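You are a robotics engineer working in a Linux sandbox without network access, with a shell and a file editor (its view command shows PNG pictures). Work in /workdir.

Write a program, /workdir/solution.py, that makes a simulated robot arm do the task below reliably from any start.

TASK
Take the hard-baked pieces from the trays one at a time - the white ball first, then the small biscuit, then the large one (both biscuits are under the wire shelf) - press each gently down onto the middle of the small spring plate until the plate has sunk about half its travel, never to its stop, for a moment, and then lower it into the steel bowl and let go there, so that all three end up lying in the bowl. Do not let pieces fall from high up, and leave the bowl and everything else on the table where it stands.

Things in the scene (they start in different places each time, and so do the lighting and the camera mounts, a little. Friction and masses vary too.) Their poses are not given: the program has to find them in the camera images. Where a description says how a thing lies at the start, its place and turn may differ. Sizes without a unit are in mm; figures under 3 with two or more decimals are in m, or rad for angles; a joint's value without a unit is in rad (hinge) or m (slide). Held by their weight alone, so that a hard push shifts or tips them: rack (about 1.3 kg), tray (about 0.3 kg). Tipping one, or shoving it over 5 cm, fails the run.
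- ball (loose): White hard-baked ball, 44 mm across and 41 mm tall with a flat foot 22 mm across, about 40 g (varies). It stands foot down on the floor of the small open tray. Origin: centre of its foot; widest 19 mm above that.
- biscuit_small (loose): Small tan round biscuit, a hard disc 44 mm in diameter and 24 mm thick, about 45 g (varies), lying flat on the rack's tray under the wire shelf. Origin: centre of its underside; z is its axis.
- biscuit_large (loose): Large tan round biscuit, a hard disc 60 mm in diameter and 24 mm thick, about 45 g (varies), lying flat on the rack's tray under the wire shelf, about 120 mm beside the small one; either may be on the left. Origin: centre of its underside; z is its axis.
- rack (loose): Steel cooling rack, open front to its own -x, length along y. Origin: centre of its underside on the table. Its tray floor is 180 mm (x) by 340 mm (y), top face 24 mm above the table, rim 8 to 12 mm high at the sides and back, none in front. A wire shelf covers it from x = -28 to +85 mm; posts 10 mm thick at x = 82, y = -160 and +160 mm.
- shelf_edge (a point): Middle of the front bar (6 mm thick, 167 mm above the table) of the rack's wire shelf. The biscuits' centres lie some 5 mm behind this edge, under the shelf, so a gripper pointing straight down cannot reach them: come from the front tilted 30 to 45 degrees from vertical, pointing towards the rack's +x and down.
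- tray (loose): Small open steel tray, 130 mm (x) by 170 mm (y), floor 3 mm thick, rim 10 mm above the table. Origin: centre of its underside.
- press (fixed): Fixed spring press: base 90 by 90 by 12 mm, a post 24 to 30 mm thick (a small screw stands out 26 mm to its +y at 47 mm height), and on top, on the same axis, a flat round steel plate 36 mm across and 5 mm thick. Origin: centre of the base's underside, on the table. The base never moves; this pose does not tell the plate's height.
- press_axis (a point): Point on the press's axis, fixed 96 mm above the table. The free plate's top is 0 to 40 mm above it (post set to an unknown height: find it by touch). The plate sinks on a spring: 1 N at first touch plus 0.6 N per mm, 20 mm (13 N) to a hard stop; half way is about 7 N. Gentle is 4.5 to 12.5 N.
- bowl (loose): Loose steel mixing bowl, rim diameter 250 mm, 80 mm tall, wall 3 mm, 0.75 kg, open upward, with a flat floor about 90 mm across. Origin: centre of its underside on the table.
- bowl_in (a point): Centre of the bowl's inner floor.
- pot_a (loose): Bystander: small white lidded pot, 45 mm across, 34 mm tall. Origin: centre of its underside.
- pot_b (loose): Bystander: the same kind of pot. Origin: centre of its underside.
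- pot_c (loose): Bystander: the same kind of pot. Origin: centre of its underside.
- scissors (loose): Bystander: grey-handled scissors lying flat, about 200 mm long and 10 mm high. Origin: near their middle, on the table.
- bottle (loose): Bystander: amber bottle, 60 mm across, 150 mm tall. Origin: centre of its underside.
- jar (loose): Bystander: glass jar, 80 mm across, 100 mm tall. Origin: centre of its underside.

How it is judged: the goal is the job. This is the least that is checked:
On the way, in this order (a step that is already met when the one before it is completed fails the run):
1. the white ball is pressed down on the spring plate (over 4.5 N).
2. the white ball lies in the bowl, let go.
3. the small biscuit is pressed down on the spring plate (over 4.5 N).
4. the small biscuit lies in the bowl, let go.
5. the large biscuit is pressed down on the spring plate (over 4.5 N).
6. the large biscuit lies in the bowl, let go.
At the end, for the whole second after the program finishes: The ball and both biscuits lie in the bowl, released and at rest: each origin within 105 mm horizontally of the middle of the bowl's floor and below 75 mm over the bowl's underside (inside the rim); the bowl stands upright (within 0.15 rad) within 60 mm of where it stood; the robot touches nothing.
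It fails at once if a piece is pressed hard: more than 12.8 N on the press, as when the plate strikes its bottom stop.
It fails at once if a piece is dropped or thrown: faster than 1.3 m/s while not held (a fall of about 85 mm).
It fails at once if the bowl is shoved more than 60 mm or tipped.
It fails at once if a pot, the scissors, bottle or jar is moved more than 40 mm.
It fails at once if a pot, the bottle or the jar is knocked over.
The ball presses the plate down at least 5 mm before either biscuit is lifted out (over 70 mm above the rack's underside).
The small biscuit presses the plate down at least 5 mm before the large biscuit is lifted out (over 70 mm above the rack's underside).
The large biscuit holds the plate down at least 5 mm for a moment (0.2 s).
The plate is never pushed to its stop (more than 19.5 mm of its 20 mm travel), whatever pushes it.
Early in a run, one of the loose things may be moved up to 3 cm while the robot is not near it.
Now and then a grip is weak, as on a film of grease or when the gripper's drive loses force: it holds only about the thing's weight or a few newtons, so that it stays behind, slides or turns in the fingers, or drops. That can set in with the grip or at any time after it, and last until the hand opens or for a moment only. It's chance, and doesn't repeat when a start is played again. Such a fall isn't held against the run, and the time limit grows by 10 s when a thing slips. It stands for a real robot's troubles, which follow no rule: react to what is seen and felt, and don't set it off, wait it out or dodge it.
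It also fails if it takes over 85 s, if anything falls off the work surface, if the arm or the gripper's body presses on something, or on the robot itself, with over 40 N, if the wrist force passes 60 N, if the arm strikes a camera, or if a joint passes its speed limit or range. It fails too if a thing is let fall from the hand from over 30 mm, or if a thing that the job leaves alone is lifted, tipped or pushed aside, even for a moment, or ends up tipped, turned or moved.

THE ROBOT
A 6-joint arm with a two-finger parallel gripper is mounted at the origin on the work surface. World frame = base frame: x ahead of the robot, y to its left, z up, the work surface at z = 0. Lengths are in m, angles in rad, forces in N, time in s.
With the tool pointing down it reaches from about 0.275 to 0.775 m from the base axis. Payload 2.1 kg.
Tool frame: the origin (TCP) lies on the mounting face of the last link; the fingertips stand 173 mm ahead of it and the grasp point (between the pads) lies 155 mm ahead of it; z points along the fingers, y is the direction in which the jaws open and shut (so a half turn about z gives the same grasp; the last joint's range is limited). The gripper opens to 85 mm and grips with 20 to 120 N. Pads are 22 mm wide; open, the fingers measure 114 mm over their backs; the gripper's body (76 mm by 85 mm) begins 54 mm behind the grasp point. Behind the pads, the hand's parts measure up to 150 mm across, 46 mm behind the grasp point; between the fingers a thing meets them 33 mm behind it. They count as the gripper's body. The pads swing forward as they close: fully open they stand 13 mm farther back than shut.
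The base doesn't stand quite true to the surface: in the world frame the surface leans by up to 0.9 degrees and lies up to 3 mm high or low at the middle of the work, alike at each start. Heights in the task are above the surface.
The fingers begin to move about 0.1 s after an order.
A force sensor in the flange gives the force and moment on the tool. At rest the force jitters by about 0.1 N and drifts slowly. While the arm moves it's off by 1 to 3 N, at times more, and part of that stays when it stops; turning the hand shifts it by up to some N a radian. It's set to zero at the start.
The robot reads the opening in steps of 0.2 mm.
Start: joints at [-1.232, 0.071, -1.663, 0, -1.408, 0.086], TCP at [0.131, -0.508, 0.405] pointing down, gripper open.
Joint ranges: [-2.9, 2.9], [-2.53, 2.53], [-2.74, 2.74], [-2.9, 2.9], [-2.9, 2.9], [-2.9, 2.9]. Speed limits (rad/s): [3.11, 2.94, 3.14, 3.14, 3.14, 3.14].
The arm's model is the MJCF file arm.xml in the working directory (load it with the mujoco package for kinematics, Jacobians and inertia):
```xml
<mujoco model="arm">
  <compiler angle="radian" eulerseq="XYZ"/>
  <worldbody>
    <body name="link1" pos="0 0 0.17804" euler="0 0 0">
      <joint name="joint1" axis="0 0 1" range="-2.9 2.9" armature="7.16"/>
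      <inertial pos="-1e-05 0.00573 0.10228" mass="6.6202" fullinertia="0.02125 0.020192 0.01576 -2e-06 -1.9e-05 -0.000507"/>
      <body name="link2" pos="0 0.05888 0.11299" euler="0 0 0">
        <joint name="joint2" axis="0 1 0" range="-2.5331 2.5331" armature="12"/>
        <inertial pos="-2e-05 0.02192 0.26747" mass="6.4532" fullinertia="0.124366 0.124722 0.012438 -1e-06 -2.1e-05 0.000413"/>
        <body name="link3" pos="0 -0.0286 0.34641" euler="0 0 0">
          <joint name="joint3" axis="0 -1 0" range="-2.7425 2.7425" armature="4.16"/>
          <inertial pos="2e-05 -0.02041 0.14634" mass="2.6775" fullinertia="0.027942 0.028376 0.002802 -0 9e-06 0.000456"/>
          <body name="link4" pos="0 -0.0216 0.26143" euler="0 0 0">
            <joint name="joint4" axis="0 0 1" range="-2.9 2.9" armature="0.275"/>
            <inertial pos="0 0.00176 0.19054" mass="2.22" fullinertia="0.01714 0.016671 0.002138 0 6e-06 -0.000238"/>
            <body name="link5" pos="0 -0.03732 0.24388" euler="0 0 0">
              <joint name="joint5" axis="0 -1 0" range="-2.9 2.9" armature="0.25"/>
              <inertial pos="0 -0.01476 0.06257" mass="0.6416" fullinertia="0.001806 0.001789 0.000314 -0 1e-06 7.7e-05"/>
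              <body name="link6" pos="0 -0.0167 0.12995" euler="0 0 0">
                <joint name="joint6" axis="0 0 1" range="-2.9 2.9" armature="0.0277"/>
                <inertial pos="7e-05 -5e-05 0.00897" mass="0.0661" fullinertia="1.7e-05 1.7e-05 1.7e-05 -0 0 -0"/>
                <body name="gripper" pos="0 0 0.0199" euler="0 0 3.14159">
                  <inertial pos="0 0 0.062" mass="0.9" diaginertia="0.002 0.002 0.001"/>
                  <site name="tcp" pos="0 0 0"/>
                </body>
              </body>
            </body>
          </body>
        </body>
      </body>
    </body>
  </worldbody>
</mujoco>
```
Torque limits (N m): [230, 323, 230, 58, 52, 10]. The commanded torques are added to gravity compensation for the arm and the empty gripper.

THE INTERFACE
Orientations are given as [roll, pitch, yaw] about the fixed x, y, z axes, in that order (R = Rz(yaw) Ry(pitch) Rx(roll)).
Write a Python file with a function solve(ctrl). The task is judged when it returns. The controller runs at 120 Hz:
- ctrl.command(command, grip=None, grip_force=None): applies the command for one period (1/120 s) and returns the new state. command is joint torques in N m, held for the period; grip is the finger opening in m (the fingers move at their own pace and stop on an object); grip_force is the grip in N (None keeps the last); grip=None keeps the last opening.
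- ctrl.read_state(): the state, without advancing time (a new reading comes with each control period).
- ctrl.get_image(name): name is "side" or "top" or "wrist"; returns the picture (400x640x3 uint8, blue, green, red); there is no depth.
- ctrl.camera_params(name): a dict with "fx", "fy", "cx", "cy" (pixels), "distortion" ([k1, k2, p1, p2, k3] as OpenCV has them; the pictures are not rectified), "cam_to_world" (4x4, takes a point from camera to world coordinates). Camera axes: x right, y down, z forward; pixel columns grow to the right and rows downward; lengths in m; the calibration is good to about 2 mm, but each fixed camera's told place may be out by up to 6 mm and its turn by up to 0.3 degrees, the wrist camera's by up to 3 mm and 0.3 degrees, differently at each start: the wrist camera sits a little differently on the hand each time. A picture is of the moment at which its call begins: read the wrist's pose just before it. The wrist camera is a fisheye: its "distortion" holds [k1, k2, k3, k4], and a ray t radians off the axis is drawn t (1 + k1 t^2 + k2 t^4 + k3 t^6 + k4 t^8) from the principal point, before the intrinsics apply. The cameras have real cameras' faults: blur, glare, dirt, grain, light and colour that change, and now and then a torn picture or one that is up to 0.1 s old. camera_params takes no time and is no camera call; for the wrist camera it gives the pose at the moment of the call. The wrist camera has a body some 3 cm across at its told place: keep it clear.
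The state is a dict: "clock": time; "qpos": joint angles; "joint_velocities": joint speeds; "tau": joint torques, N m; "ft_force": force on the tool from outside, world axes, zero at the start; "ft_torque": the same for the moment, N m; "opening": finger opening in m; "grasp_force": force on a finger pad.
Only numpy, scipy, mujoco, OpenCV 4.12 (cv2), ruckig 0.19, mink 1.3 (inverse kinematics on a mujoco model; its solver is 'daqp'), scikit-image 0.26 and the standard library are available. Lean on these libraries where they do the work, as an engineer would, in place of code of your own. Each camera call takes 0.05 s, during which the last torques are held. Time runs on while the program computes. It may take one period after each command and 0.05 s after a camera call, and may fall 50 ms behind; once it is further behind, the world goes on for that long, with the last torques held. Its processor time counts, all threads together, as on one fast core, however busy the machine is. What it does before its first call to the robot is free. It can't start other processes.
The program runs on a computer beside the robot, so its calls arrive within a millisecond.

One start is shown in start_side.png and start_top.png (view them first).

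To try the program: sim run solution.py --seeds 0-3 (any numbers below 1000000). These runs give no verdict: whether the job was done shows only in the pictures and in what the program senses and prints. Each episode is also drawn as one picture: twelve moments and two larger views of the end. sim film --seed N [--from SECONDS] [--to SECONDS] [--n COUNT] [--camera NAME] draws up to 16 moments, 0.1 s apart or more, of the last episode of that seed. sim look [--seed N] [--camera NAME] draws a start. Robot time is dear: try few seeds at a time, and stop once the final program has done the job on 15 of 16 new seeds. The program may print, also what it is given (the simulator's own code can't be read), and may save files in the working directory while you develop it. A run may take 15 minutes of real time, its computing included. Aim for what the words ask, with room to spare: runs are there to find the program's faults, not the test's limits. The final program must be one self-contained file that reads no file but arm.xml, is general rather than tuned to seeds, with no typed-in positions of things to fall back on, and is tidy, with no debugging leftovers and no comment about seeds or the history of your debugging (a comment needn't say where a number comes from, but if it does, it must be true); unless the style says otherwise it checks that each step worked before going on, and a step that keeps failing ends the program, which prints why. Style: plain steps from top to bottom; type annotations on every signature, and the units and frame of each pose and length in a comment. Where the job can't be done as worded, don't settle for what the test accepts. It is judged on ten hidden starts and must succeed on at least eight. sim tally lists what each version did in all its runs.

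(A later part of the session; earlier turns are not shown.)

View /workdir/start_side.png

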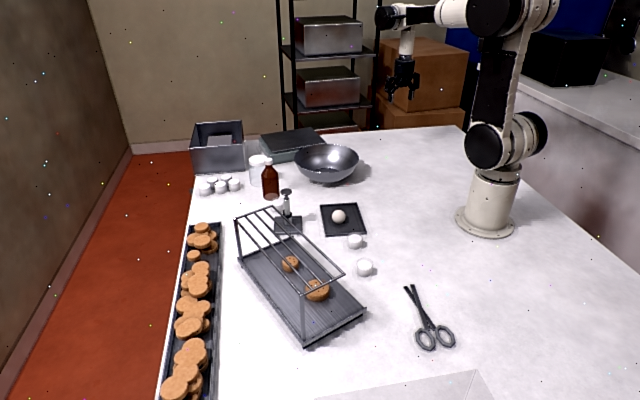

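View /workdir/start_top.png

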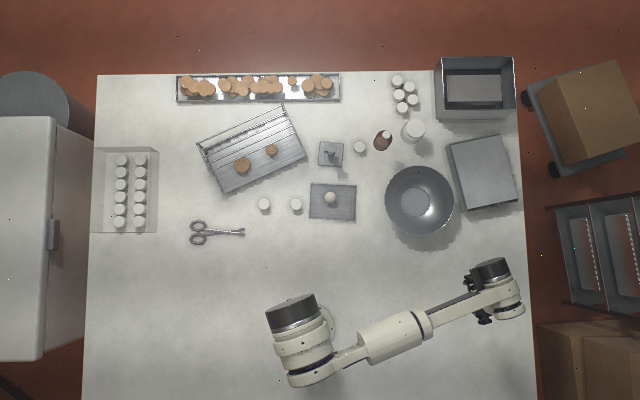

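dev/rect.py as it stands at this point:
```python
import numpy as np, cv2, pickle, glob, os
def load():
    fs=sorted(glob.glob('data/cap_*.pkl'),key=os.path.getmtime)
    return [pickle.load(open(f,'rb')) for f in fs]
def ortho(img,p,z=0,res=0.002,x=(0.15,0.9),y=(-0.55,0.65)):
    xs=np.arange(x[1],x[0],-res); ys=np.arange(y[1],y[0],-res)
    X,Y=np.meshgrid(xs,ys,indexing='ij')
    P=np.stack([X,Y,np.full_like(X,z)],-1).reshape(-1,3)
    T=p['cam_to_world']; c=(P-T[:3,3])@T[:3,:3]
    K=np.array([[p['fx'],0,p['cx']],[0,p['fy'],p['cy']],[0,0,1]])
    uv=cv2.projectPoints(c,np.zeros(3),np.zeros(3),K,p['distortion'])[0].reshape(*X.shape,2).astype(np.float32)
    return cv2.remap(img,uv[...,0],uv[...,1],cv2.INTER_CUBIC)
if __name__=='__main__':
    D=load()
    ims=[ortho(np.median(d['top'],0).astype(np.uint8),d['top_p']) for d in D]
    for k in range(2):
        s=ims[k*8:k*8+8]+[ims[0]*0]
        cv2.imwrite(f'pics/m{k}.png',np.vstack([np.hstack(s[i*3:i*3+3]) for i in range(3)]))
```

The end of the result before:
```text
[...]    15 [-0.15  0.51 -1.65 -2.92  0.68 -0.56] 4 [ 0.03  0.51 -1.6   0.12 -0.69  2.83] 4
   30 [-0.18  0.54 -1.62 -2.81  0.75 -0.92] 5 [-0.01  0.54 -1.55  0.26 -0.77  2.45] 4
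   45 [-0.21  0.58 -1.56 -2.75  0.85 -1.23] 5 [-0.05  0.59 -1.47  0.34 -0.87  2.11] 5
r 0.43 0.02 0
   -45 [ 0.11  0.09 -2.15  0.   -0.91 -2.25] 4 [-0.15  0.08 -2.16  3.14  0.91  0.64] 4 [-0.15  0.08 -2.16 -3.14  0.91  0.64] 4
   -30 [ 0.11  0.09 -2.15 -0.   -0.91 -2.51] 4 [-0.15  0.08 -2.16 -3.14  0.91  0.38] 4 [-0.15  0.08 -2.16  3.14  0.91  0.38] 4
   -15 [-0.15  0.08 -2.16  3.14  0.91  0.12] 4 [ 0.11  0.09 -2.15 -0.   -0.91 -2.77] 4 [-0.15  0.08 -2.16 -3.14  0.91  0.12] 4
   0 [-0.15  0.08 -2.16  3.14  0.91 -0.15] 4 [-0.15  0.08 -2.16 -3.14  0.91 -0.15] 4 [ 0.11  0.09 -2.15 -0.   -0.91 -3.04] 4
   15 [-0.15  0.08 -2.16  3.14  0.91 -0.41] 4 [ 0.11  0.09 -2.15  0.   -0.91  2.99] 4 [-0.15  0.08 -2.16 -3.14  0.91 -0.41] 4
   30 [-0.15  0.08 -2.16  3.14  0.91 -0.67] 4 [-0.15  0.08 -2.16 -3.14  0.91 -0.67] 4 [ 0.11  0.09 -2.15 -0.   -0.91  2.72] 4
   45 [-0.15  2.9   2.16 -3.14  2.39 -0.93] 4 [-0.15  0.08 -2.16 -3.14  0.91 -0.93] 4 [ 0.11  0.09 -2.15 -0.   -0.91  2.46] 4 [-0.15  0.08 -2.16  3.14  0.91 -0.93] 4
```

```bash
cd /workdir; cat > dev/coarse.py <<'E'
import numpy as np, cv2, time, sys
sys.path.insert(0,'dev')
from rect import load, ortho
class View:
    def __init__(s,img,p):
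        s.img=img; s.p=p; s.T=np.array(p['cam_to_world']); s.d=np.array(p['distortion'])
        f=cv2.medianBlur(img,3).astype(np.float32)
        s.log=np.log(f+0.08*np.median(f[::8,::8])+2)
    def project(s,P):
        c=(P-s.T[:3,3])@s.T[:3,:3]; x,y,z=c[...,0],c[...,1],c[...,2]; k=s.d
        if len(k)==4:
            r=np.hypot(x,y)+1e-9; t=np.arctan2(r,z); t2=t*t
            g=t*(1+t2*(k[0]+t2*(k[1]+t2*(k[2]+t2*k[3]))))/r; u,v=x*g,y*g
        else:
            x,y=x/z,y/z; r2=np.minimum(x*x+y*y,1.5); g=1+r2*(k[0]+r2*(k[1]+r2*k[4]))
            u=x*g+2*k[2]*x*y+k[3]*(r2+2*x*x); v=y*g+k[2]*(r2+2*y*y)+2*k[3]*x*y
        return np.stack([u*s.p['fx']+s.p['cx'],v*s.p['fy']+s.p['cy']],-1).astype(np.float32)
RES=.003
XS=np.arange(.1,.9,RES); YS=np.arange(-.65,.65,RES)
GX,GY=np.meshgrid(XS,YS,indexing='ij')
def plan(v,z):
    uv=v.project(np.stack([GX,GY,np.full_like(GX,z)],-1))
    return cv2.remap(v.log,uv,None,cv2.INTER_LINEAR,borderMode=cv2.BORDER_REPLICATE)
def edges(im):
    g=cv2.GaussianBlur(im.mean(2),(0,0),.7)
    gx=cv2.Sobel(g,-1,0,1)/8; gy=cv2.Sobel(g,-1,1,0)/8
    m2=gx*gx+gy*gy+0.02**2
    e=np.dstack([(gx*gx-gy*gy)/m2,2*gx*gy/m2])
    return cv2.GaussianBlur(e,(0,0),1.0)
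def rectangle(a,b,yaw):
    c,s=np.cos(yaw),np.sin(yaw); u=np.array([c,s]); w=np.array([-s,c]); t=np.linspace(-.9,.9,40)[:,None]
    return [(sg*n*h/2+t*m*l/2, np.tile(n,(40,1))) for n,m,h,l in((u,w,a,b),(w,u,b,a)) for sg in(1,-1)]
def circle(r):
    a=np.linspace(0,2*np.pi,160,endpoint=False); n=np.c_[np.cos(a),np.sin(a)]
    return [(r*k,k) for k in np.split(n,4)]
def match(e,parts):
    p=np.vstack([a for a,b in parts]); n=np.vstack([b for a,b in parts])
    ij=np.round(p/RES).astype(int); h=np.abs(ij).max(0)
    k=np.zeros((*(2*h+1),2),np.float32)
    np.add.at(k,tuple((ij+h).T),np.c_[n[:,0]**2-n[:,1]**2,2*n[:,0]*n[:,1]]/len(p))
    return cv2.matchTemplate(cv2.copyMakeBorder(e,h[0],h[0],h[1],h[1],cv2.BORDER_CONSTANT),k,cv2.TM_CCORR)
R=np.hypot(GX,GY); REACH=(R>.275)&(R<.8)
def find(views,z,shape,yaws,mask):
    E=[edges(plan(v,z)) for v in views]; S=[]
    for y in yaws:
        s=match(E[0],shape(y))
        for e in E[1:]: s=s+cv2.dilate(match(e,shape(y)),np.ones((9,9)))
        S.append(s*mask)
    S=np.array(S); k,i,j=np.unravel_index(S.argmax(),S.shape)
    sec=(S.max(0)*(np.hypot(GX-XS[i],GY-YS[j])>.03)).max()
    return XS[i],YS[j],yaws[k],S.max(),sec
def inside(r,a,b):
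    c,s=np.cos(r[2]),np.sin(r[2]); dx,dy=GX-r[0],GY-r[1]
    return (abs(dx*c+dy*s)<a/2)&(abs(-dx*s+dy*c)<b/2)
if __name__=='__main__':
  ims=[]
  for n,d in enumerate(load()):
    t=time.process_time()
    V=[View(d[k][0],d[k+'_p']) for k in('top','side')]
    bowl=find(V,.08,lambda y:circle(.124),[0],REACH); m=REACH&(np.hypot(GX-bowl[0],GY-bowl[1])>.15)
    rack=find(V,.026,lambda y:rectangle(.18,.34,y),np.radians(np.arange(-10,80,3)),m); m&=~inside(rack,.25,.41)
    tray=find(V,.008,lambda y:rectangle(.13,.17,y),np.radians(np.arange(-90,90,6)),m); m&=~inside(tray,.2,.24)
    press=find(V,.012,lambda y:rectangle(.09,.09,y),np.radians(np.arange(-45,45,7.5)),m)
    ball=find(V,.022,lambda y:circle(.022),[0],inside(tray,.1,.14))
    print(n,f'{time.process_time()-t:.2f}',*[np.round(a,2) for a in(bowl,rack,tray,press,ball)])
    im=ortho(d['top'][0],d['top_p'],z=.01)
    for r,sh in((bowl,circle(.124)),(rack,rectangle(.18,.34,rack[2])),(tray,rectangle(.13,.17,tray[2])),(press,rectangle(.09,.09,press[2])),(ball,circle(.022))):
        for p,_ in sh:
            for x,y in p+r[:2]: cv2.circle(im,(int((.65-y)/.002),int((.9-x)/.002)),1,(0,0,255),-1)
    ims.append(cv2.resize(im,(450,281),interpolation=cv2.INTER_AREA))
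  cv2.imwrite('pics/m0.png',np.vstack([np.hstack(ims[i*4:i*4+4]) for i in range(4)]))
E
OMP_NUM_THREADS=1 python dev/coarse.py
```

View /workdir/pics/m0.png

```text
0 13.04 [ 0.35 -0.28  0.    1.78  1.23] [0.51 0.36 0.98 1.49 1.28] [ 0.43 -0.02  0.1   1.57  1.06] [ 0.7  -0.09  0.39  1.3   0.79] [ 0.44 -0.03  0.    1.01  0.76]
1 12.21 [ 0.62 -0.29  0.    1.35  0.86] [0.64 0.21 0.4  1.37 1.07] [ 0.43 -0.06  0.1   1.34  0.95] [ 0.58 -0.04  0.26  1.11  0.7 ] [ 0.45 -0.05  0.    1.15  0.65]
2 11.27 [ 0.35 -0.26  0.    1.47  0.83] [0.63 0.26 0.56 1.36 1.19] [ 0.46  0.   -0.1   1.38  1.01] [ 0.57 -0.19  0.26  1.26  0.72] [ 0.46 -0.    0.    1.21  1.12]
3 11.62 [ 0.39 -0.38  0.    1.43  0.9 ] [0.67 0.22 0.35 1.36 1.24] [ 0.49 -0.04  0.    1.75  1.06] [ 0.66 -0.05  0.    1.35  0.76] [ 0.52 -0.04  0.    1.37  0.67]
4 12.29 [ 0.44 -0.28  0.    1.42  0.85] [0.6  0.24 0.56 1.34 1.12] [ 0.44 -0.03  0.21  1.6   1.01] [ 0.69 -0.06  0.    0.87  0.73] [ 0.47 -0.04  0.    1.13  0.5 ]
5 12.81 [ 0.53 -0.34  0.    1.54  0.74] [0.64 0.29 0.45 1.21 1.02] [ 0.45  0.03 -0.1   1.36  0.81] [ 0.6  -0.06  0.13  1.27  0.59] [0.46 0.04 0.   1.17 0.63]
6 11.38 [ 0.52 -0.26  0.    1.55  0.85] [0.6  0.24 0.56 1.37 1.06] [ 0.45 -0.02 -0.1   1.47  0.89] [ 0.69 -0.11  0.26  0.9   0.72] [ 0.45 -0.02  0.    1.18  0.78]
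7 12.19 [ 0.35 -0.38  0.    1.36  0.83] [0.66 0.26 0.45 1.32 1.06] [ 0.44 -0.05  0.1   1.43  0.8 ] [ 0.6  -0.06 -0.52  0.98  0.66] [ 0.47 -0.04  0.    1.09  0.61]
8 12.51 [ 0.49 -0.34  0.    1.29  0.77] [0.56 0.34 0.93 1.36 1.05] [0.45 0.   0.1  1.38 0.69] [ 0.67 -0.04 -0.13  1.06  0.75] [0.47 0.   0.   1.2  0.66]
9 12.54 [ 0.56 -0.21  0.    1.33  0.91] [0.62 0.3  0.82 1.33 0.96] [0.46 0.04 0.   1.29 1.02] [0.71 0.02 0.26 0.78 0.7 ] [0.48 0.04 0.   1.24 0.49]
10 12.45 [ 0.42 -0.34  0.    0.96  0.65] [0.62 0.27 0.51 0.98 0.83] [ 0.49 -0.07  0.1   1.15  0.78] [0.71 0.03 0.   0.57 0.54] [ 0.54 -0.05  0.    0.72  0.71]
11 11.90 [ 0.42 -0.23  0.    1.61  1.01] [0.62 0.32 0.61 1.36 1.08] [0.47 0.04 0.   1.61 1.06] [ 0.63 -0.15  0.    1.2   0.88] [0.49 0.04 0.   1.25 0.73]
12 11.61 [ 0.48 -0.37  0.    1.41  0.93] [0.64 0.26 0.45 1.35 1.03] [ 0.47 -0.06  0.    1.19  0.87] [0.38 0.39 0.13 0.75 0.62] [ 0.5  -0.09  0.    1.12  1.06]
13 12.12 [ 0.35 -0.35  0.    1.4   0.97] [0.62 0.28 0.66 1.31 0.94] [ 0.45 -0.04  0.1   1.35  0.8 ] [ 0.67 -0.11  0.13  1.19  0.74] [ 0.45 -0.03  0.    1.12  0.99]
14 11.30 [ 0.34 -0.32  0.    1.49  0.86] [0.64 0.22 0.3  1.34 1.01] [ 0.41 -0.11 -0.21  1.18  0.81] [ 0.62 -0.18  0.13  0.9   0.78] [ 0.41 -0.09  0.    0.9   0.84]
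15 11.78 [ 0.35 -0.36  0.    1.17  0.65] [0.62 0.29 0.72 1.2  1.04] [ 0.44 -0.   -0.1   1.46  0.78] [ 0.62 -0.05  0.13  0.78  0.6 ] [0.47 0.   0.   0.98 0.76]
```

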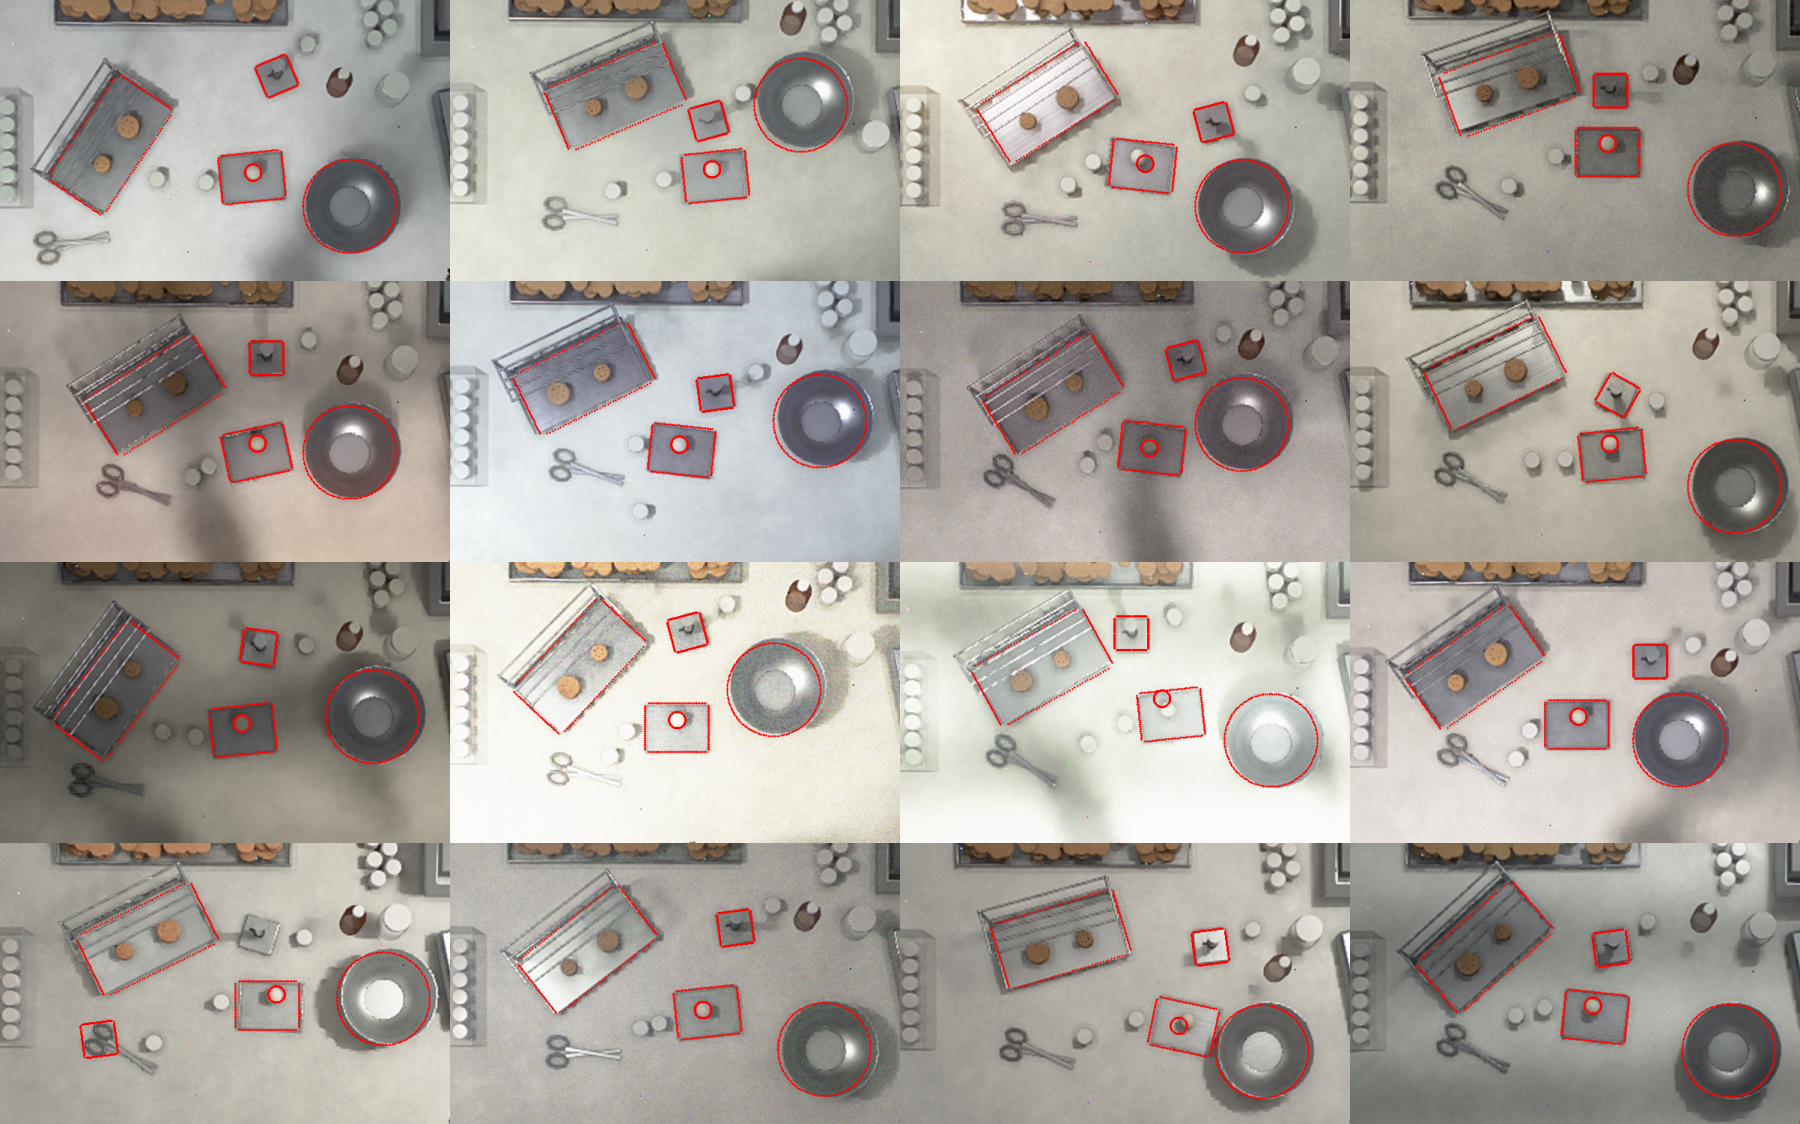

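```bash
cd /workdir; cat > dev/armlib.py <<'E'
import numpy as np, mujoco, mink, ruckig, time
from scipy.interpolate import CubicSpline
from scipy.spatial.transform import Rotation, Slerp
DT=1/120; GRASP=.155
def rot(az,tilt):
    return Rotation.from_euler('ZY',[az+np.pi,np.pi+tilt]).as_matrix()@np.diag([-1.,-1,1])
class Arm:
    def __init__(s,ctrl):
        s.c=ctrl; s.m=mujoco.MjModel.from_xml_path('arm.xml'); s.m.opt.gravity[:]=0; s.d=mujoco.MjData(s.m)
        s.cfg=mink.Configuration(s.m); s.task=mink.FrameTask('tcp','site',1.0,.3,lm_damping=.05)
        s.st=ctrl.read_state(); s.q=s.st['qpos'].copy(); s.I=np.zeros(6); s.log=[]; s.M=np.zeros((6,6))
        s.grip=None; s.gf=None
    def fk(s,q):
        s.d.qpos[:]=q; mujoco.mj_kinematics(s.m,s.d); R=s.d.site_xmat[0].reshape(3,3).copy()
        return s.d.site_xpos[0]+GRASP*R[:,2],R
    def ik(s,p,R,q):
        s.cfg.update(q); s.task.set_target(mink.SE3.from_rotation_and_translation(mink.SO3.from_matrix(R),p-GRASP*R[:,2]))
        for i in range(40):
            v=mink.solve_ik(s.cfg,[s.task],1.0,'daqp',1e-6,limits=[]); s.cfg.integrate_inplace(v,1.0)
            if np.abs(v).max()<1e-3: return s.cfg.q
        return None
    def step(s,q,v=np.zeros(6),a=np.zeros(6)):
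        d=s.d; d.qpos[:]=s.st['qpos']; d.qvel[:]=v
        e=q-s.st['qpos']; ev=v-s.st['joint_velocities']
        mujoco.mj_forward(s.m,d); mujoco.mj_fullM(s.m,d,s.M) if False else None
        W=28.
        s.I+=DT*W*W*5*e
        acc=a+W*W*e+2*.9*W*ev+s.I
        tau=np.zeros(6); mujoco.mj_mulM(s.m,d,tau,acc); tau+=d.qfrc_bias
        s.log.append(np.r_[s.st['clock'],q,v,a,s.st['qpos'],s.st['joint_velocities'],tau,s.st['ft_force'],s.st['opening'],s.st['grasp_force']])
        s.q=q; s.st=s.c.command(tau,s.grip,s.gf)
    def hold(s,t):
        for _ in range(int(t/DT)): s.step(s.q)
    def movej(s,q):
        i=ruckig.InputParameter(6); i.current_position=s.q; i.target_position=q
        i.max_velocity=[1.5,1.5,1.5,2,2,2.2]; i.max_acceleration=[3,3,3,6,6,8]; i.max_jerk=[20,20,20,40,40,50]; i.synchronization=ruckig.Synchronization.Phase
        T=ruckig.Trajectory(6); ruckig.Ruckig(6).calculate(i,T)
        for t in np.arange(DT,T.duration+DT,DT): s.step(*map(np.array,T.at_time(t)))
    def line(s,p,speed):
        p0,R=s.fk(s.q); L=np.linalg.norm(p-p0); n=max(3,int(L/.015)+1); Q=[s.q]
        for u in np.linspace(0,1,n)[1:]: Q.append(s.ik(p0+u*(p-p0),R,Q[-1]))
        sp=CubicSpline(np.linspace(0,L,n),Q)
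        i=ruckig.InputParameter(1); i.current_position=[0]; i.target_position=[L]; i.max_velocity=[speed]; i.max_acceleration=[.7]; i.max_jerk=[6]
        T=ruckig.Trajectory(1); ruckig.Ruckig(1).calculate(i,T)
        for t in np.arange(DT,T.duration+DT,DT):
            (x,),(v,),(a,)=T.at_time(t); s.step(sp(x),sp(x,1)*v,sp(x,2)*v*v+sp(x,1)*a)
    def goto(s,p,az,tilt):
        r=np.arctan2(p[1],p[0]); q=s.ik(np.array(p),rot(az,tilt),np.array([r,0,-2,.4*(tilt>0),-.8,np.pi-(az-r)-.4*(tilt>0)])); print(np.round(q,2)); s.movej(q)
E
cat > dev/cap2.py <<'E'
import sys; sys.path.insert(0,'/workdir/dev')
from armlib import *
import pickle
S={75474:((.35,-.28),(.51,.36,.98),(.44,-.03),(.7,-.09)),57982:((.62,-.29),(.64,.21,.4),(.45,-.05),(.58,-.04)),
94795:((.42,-.34),(.62,.27,.51),(.51,-.06),(.71,.03)),89932:((.49,-.34),(.56,.34,.93),(.47,0),(.67,-.04)),89135:((.34,-.32),(.64,.22,.3),(.42,-.11),(.62,-.18))}
def solve(ctrl):
    key=int(ctrl.camera_params('top')['cam_to_world'][0][3]*1e6)%100000
    bowl,rack,ball,press=S[key]; A=Arm(ctrl); V=[]
    def snap(n):
        A.hold(.25); p=ctrl.camera_params('wrist'); V.append((n,ctrl.get_image('wrist'),p,A.st)); A.st=ctrl.read_state()
    rad=lambda p:np.arctan2(p[1],p[0])
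    A.hold(.1)
    A.goto([.52,-.05,.25],.7,0); snap('survey')
    A.goto([*press,.2],rad(press)+.7,0); snap('press')
    A.line(np.array([*press,.17]),.015)
    A.goto([*ball,.16],rad(ball)+.7,0); snap('ball')
    A.line(np.array([*ball,.09]),.2); snap('ball2'); A.line(np.array([*ball,.2]),.2)
    az=max(rack[2],rad(rack)+.3); R=rot(az,.68); c=np.array([rack[0]-.023*np.cos(rack[2]),rack[1]-.023*np.sin(rack[2]),.048])
    A.goto(c-.2*R[:,2],az,.68); snap('rack')
    A.line(c-.09*R[:,2],.2); snap('rack2'); A.line(c-.2*R[:,2],.2)
    A.goto([press[0]-.03,press[1],.22],rad(press)+.5,.68); snap('press2')
    A.grip=.044
    A.goto([*bowl,.2],rad(bowl)+.7,.3); snap('bowl')
    pickle.dump((V,np.array(A.log)),open(f'data/w_{key}.pkl','wb'))
E
python -c "
import sys; sys.path.insert(0,'dev')
from armlib import *
print(rot(0,.6).round(2)); print(rot(1,0).round(2))"
```

```text
[[-0.83  0.    0.56]
 [ 0.    1.   -0.  ]
 [-0.56  0.   -0.83]]
[[-0.54 -0.84 -0.  ]
 [-0.84  0.54 -0.  ]
 [ 0.    0.   -1.  ]]
```

```bash
cd /workdir; sim run dev/cap2.py --seeds 0; cat > dev/showw.py <<'E'
import pickle,sys,numpy as np,cv2
V,L=pickle.load(open(f'data/w_{sys.argv[1]}.pkl','rb'))
ims=[np.clip(255*(v[1]/np.percentile(v[1],99))**.7,0,255).astype(np.uint8) for v in V]; ims+=[ims[0]*0]*(9-len(ims))
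print([int(np.median(v[1])) for v in V])
cv2.imwrite('pics/m0.png',np.vstack([np.hstack(ims[i*3:i*3+3]) for i in range(3)]))
import matplotlib; matplotlib.use('Agg'); import matplotlib.pyplot as P
f,a=P.subplots(5,1,figsize=(18,13)); t=L[:,0]
a[0].plot(t,1e3*(L[:,1:7]-L[:,19:25])); a[0].legend(range(1,7)); a[1].plot(t,L[:,25:31]); a[2].plot(t,L[:,31:34]); a[3].plot(t,L[:,34:37]); a[4].plot(t,L[:,37:40]);[x.grid() for x in a]
P.tight_layout(); P.savefig('pics/m1.png')
E
python dev/showw.py 75474
```

```text
seed 0: ran (16.22 s)
  peaks (forces smoothed over 0.04 s; joint_speed as a share of its limit): {'wrist_N': 2.17, 'joint_speed': 0.69}
  printed:
    [-0.01  0.06 -1.67 -0.   -1.41  2.43]
    [-0.06  0.63 -1.08 -0.   -1.44  2.51]
    [ 0.03 -0.11 -2.02 -0.   -1.23  2.54]
    [ 0.35 -0.45 -2.3   0.54 -0.8   2.23]
    [-0.24  0.12 -1.75  0.55 -0.76  2.22]
    [-0.71 -0.32 -2.12  0.22 -1.12  2.33]
seed 0 drawn, picture: /workdir/pics/film_17_0.png
1 run
[190, 190, 216, 219, 192, 188, 193, 231]
Traceback (most recent call last):
  File "/workdir/dev/showw.py", line 6, in <module>
    import matplotlib; matplotlib.use('Agg'); import matplotlib.pyplot as P
    ^^^^^^^^^^^^^^^^^
ModuleNotFoundError: No module named 'matplotlib'
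```

```bash
cd /workdir; cat > dev/plot.py <<'E'
import numpy as np, cv2
COL=[(200,0,0),(0,150,0),(0,0,220),(200,0,200),(0,160,200),(0,0,0)]
def plot(t,panels,path,W=1600,H=200):
    out=[]
    for name,Y in panels:
        Y=Y.reshape(len(t),-1); im=np.full((H,W,3),255,np.uint8); lo,hi=Y.min(),Y.max()+1e-9
        X=(t-t[0])/(t[-1]-t[0])*(W-1)
        for s in range(int(t[0])+1,int(t[-1])+1):
            x=int((s-t[0])/(t[-1]-t[0])*(W-1)); cv2.line(im,(x,0),(x,H),(225,225,225)); cv2.putText(im,str(s),(x,H-3),0,.35,(0,0,0))
        y0=int(hi/(hi-lo)*(H-1)); cv2.line(im,(0,y0),(W,y0),(180,180,180))
        for k in range(Y.shape[1]): cv2.polylines(im,[np.c_[X,(hi-Y[:,k])/(hi-lo)*(H-1)].astype(np.int32)],False,COL[k%6])
        cv2.putText(im,f'{name} [{lo:.3g},{hi:.3g}]',(5,14),0,.5,(0,0,0)); im[-1]=0; out.append(im)
    cv2.imwrite(path,np.vstack(out))
E
sed -i '/matplotlib/,$d' dev/showw.py; cat >> dev/showw.py <<'E'
from plot import plot
plot(L[:,0],[('err mrad',1e3*(L[:,1:7]-L[:,19:25])),('vel',L[:,25:31]),('tau123',L[:,31:34]),('tau456',L[:,34:37]),('F',L[:,37:40])],'pics/m1.png')
E
python dev/showw.py 75474
```

View /workdir/pics/m0.png

View /workdir/pics/m1.png

```text
[190, 190, 216, 219, 192, 188, 193, 231]
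```

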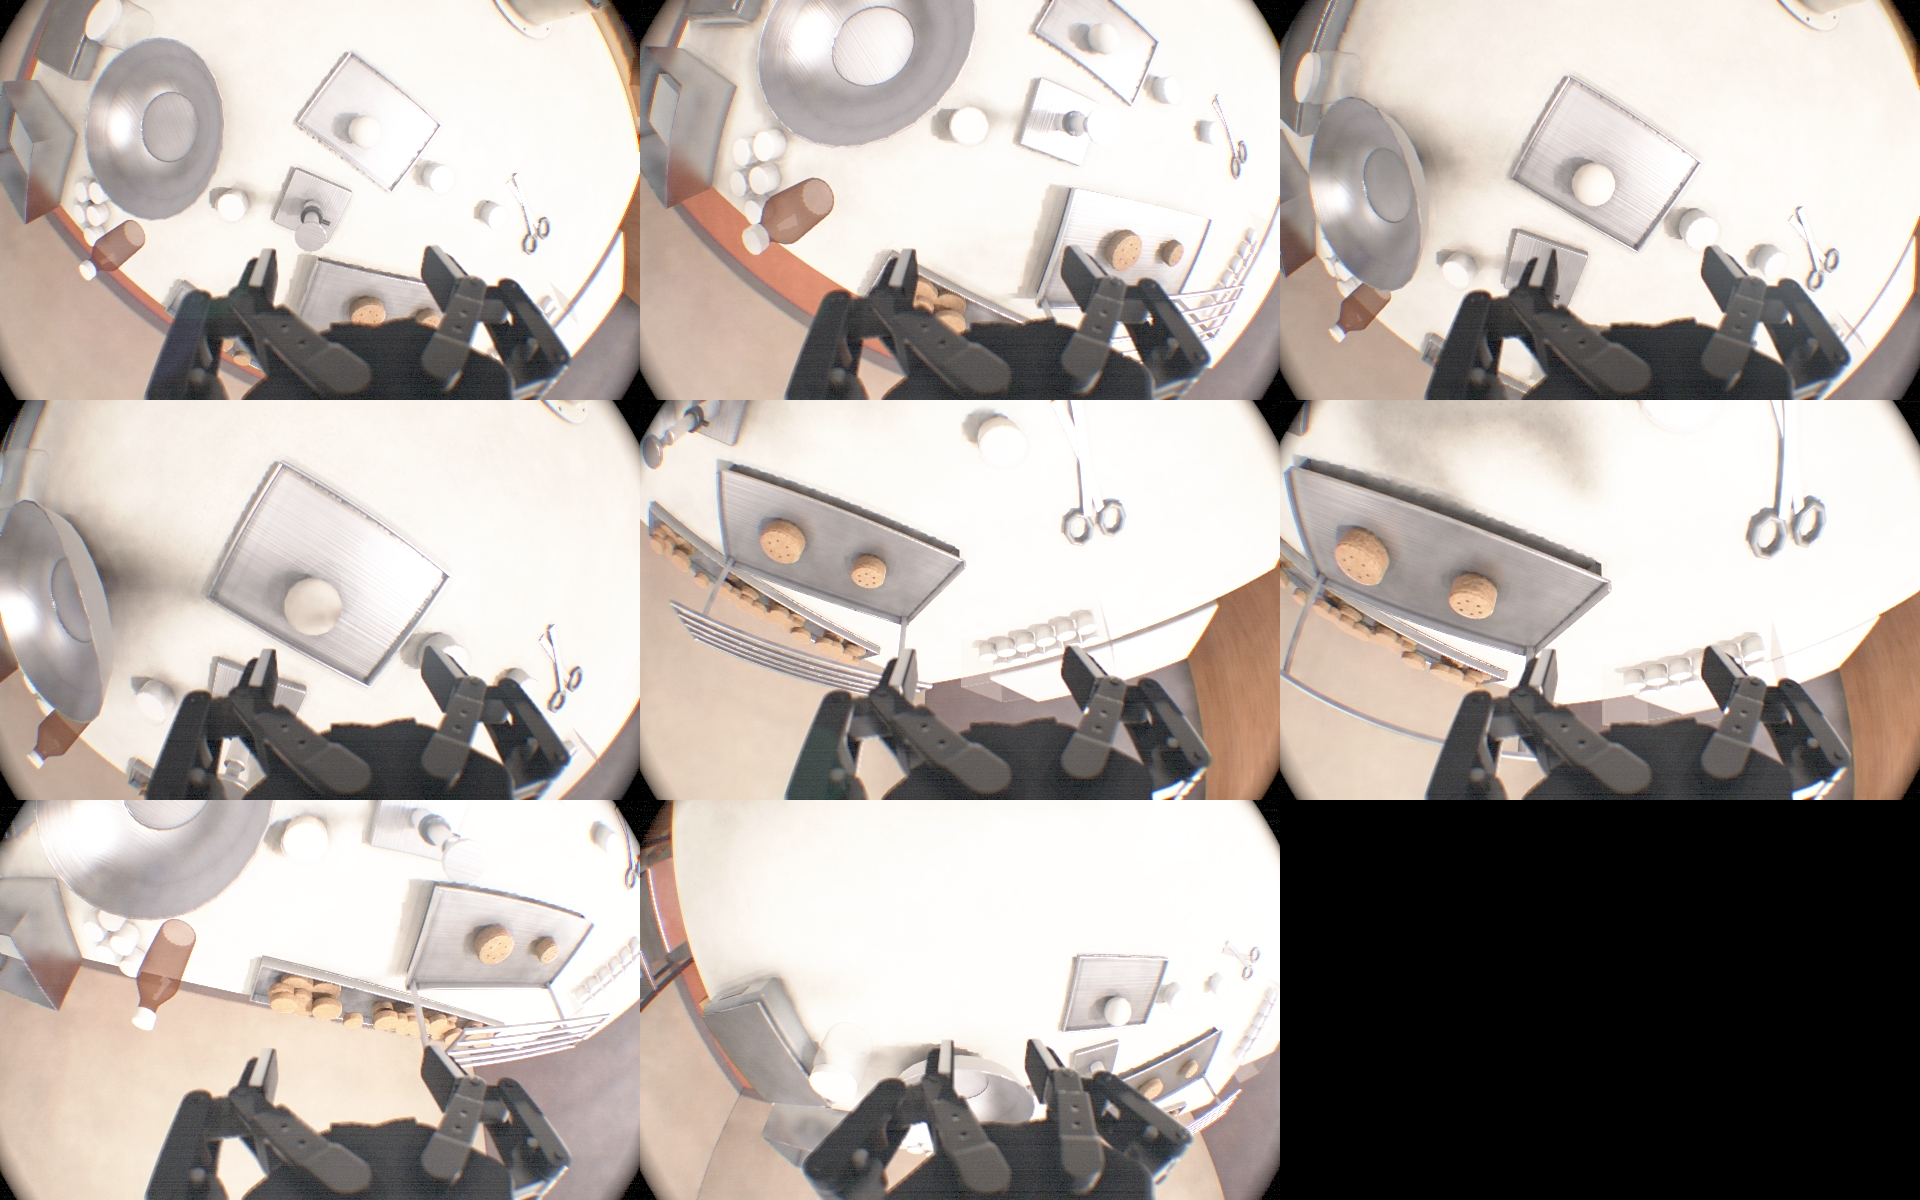

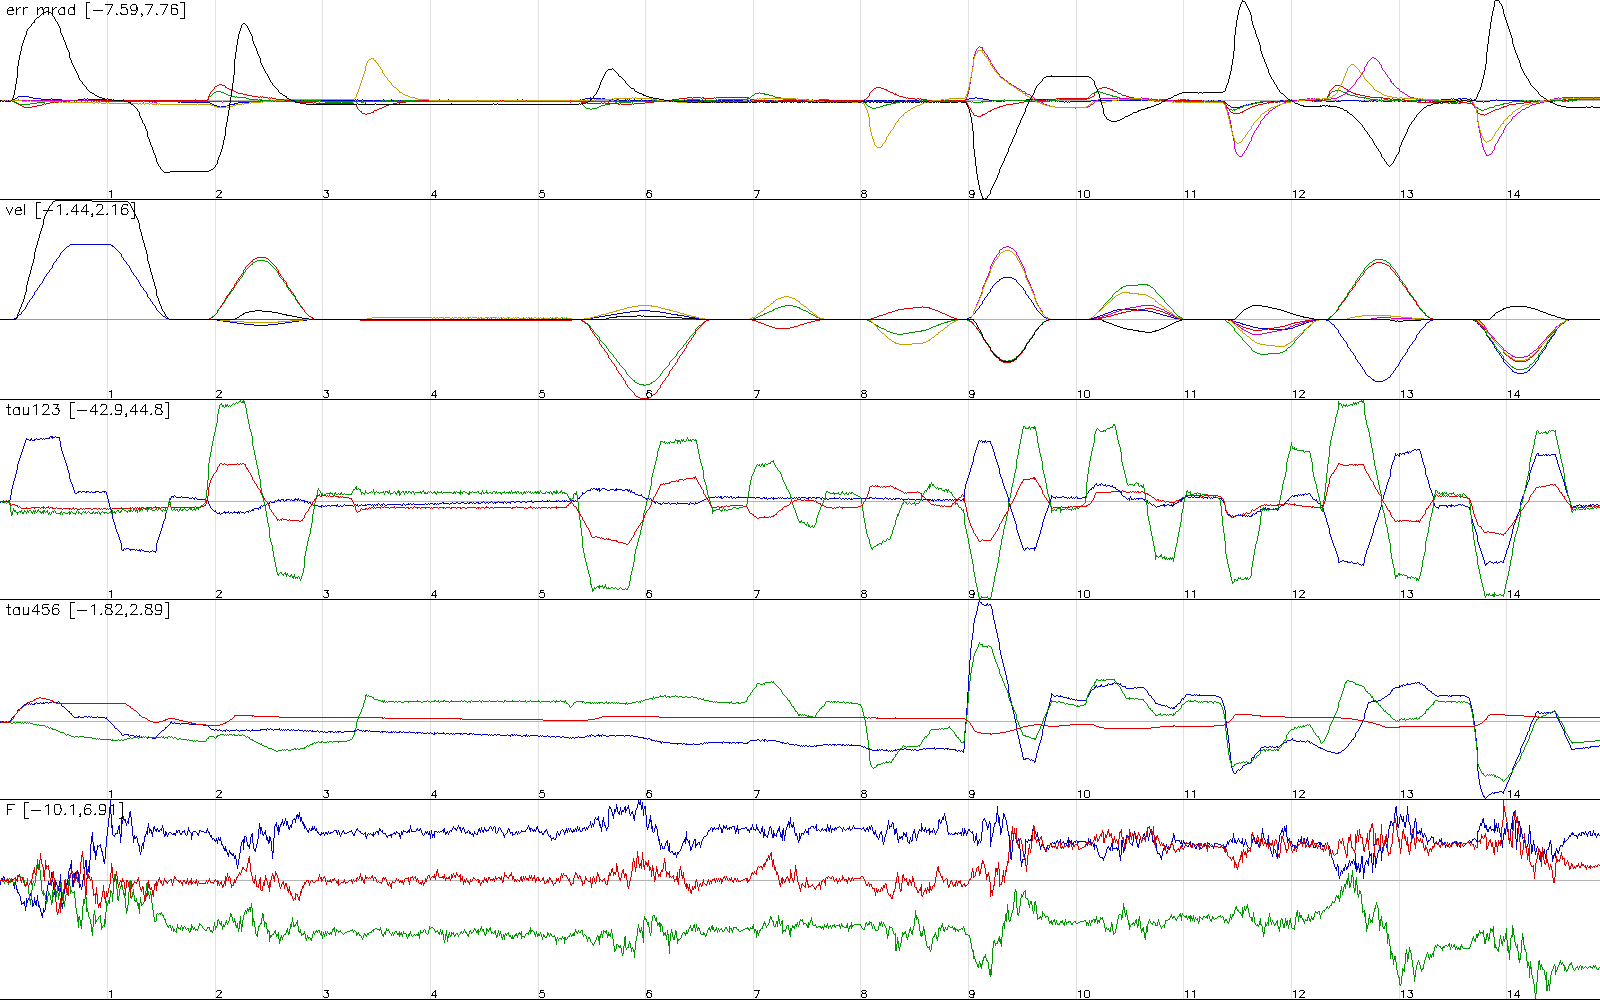

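```bash
cd /workdir; cat > dev/fric.py <<'E'
import pickle,numpy as np,mujoco,cv2
V,L=pickle.load(open('data/w_75474.pkl','rb'))
m=mujoco.MjModel.from_xml_path('arm.xml'); m.opt.gravity[:]=0; d=mujoco.MjData(m)
res=[]
for r in L:
    d.qpos[:]=r[19:25]; d.qvel[:]=r[7:13]; d.qacc[:]=r[13:19]; mujoco.mj_inverse(m,d); res.append(r[31:37]-d.qfrc_inverse)
res=np.array(res)
for j in range(6):
    v=L[:,7+j]; k=abs(v)>.05; A=np.c_[np.sign(v),v,L[:,13+j],v*0+1][k]
    x=np.linalg.lstsq(A,res[k,j])[0]; print(j,x.round(3),np.std(A@x-res[k,j]).round(2))
print(L[-140::10,40:])
cv2.imwrite('pics/m0.png',np.vstack([np.hstack([cv2.resize(V[i][1][50:350,120:520],None,fx=2,fy=2,interpolation=cv2.INTER_CUBIC) for i in r]) for r in ((0,1),(3,7))]))
E
python dev/fric.py; python -c "import ruckig,mink;print([x for x in dir(ruckig) if x[0]!='_'])"
```

View /workdir/pics/m0.png

```text
0 [ 2.168  1.109 -0.074  0.037] 0.42
1 [ 4.552  1.009 -0.006  0.026] 0.79
2 [ 2.811  1.775 -0.012 -0.008] 0.34
3 [0.682 0.232 0.003 0.002] 0.06
4 [ 0.51   0.208  0.004 -0.006] 0.04
5 [ 0.114  0.15   0.001 -0.001] 0.01
[[0.08547 0.     ]
 [0.08295 0.     ]
 [0.07203 0.     ]
 [0.06027 0.     ]
 [0.04788 0.     ]
 [0.0441  0.     ]
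 [0.0441  0.     ]
 [0.0441  0.     ]
 [0.0441  0.     ]
 [0.0441  0.     ]
 [0.0441  0.     ]
 [0.0441  0.     ]
 [0.0441  0.     ]
 [0.0441  0.     ]]
Traceback (most recent call last):
  File "<string>", line 1, in <module>
    import ruckig,mink;print([x for x in dir(ruckig) if x[0]!='_'])
    ^^^^^^^^^^^^^^^^^^
ImportError: libstdc++.so.6: cannot open shared object file: No such file or directory
```

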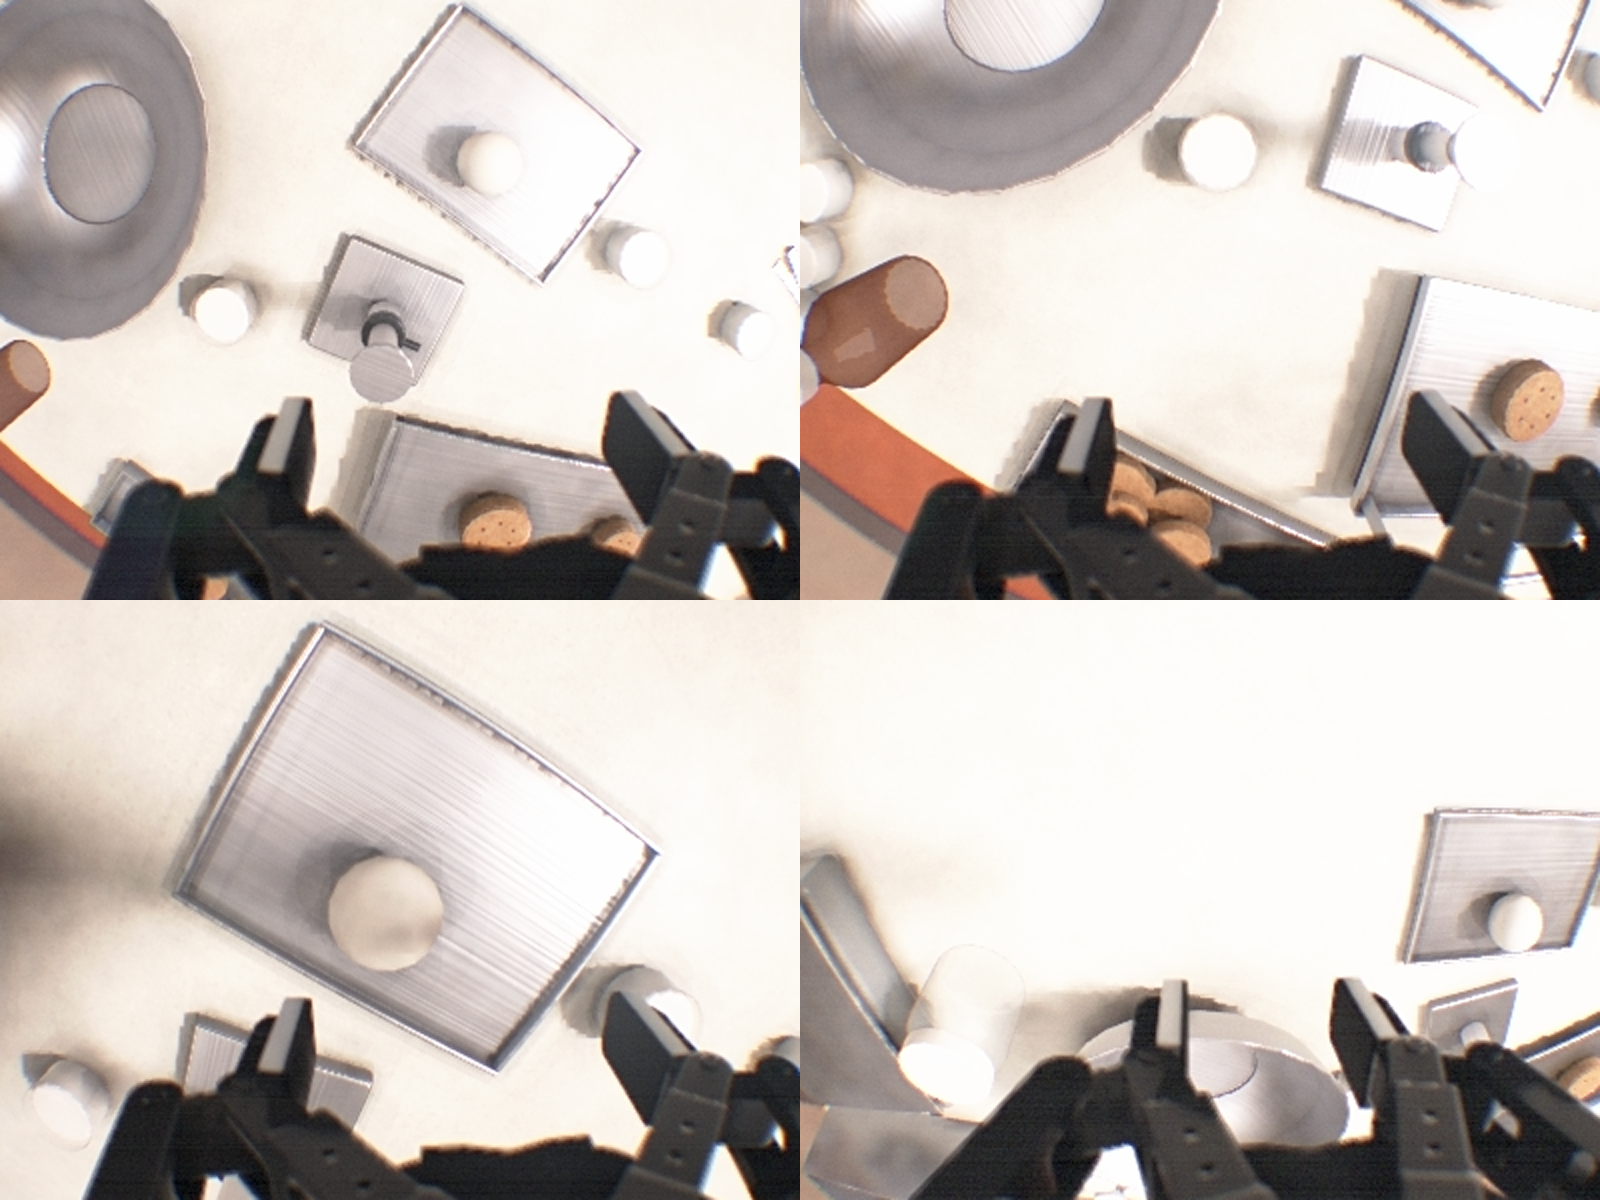

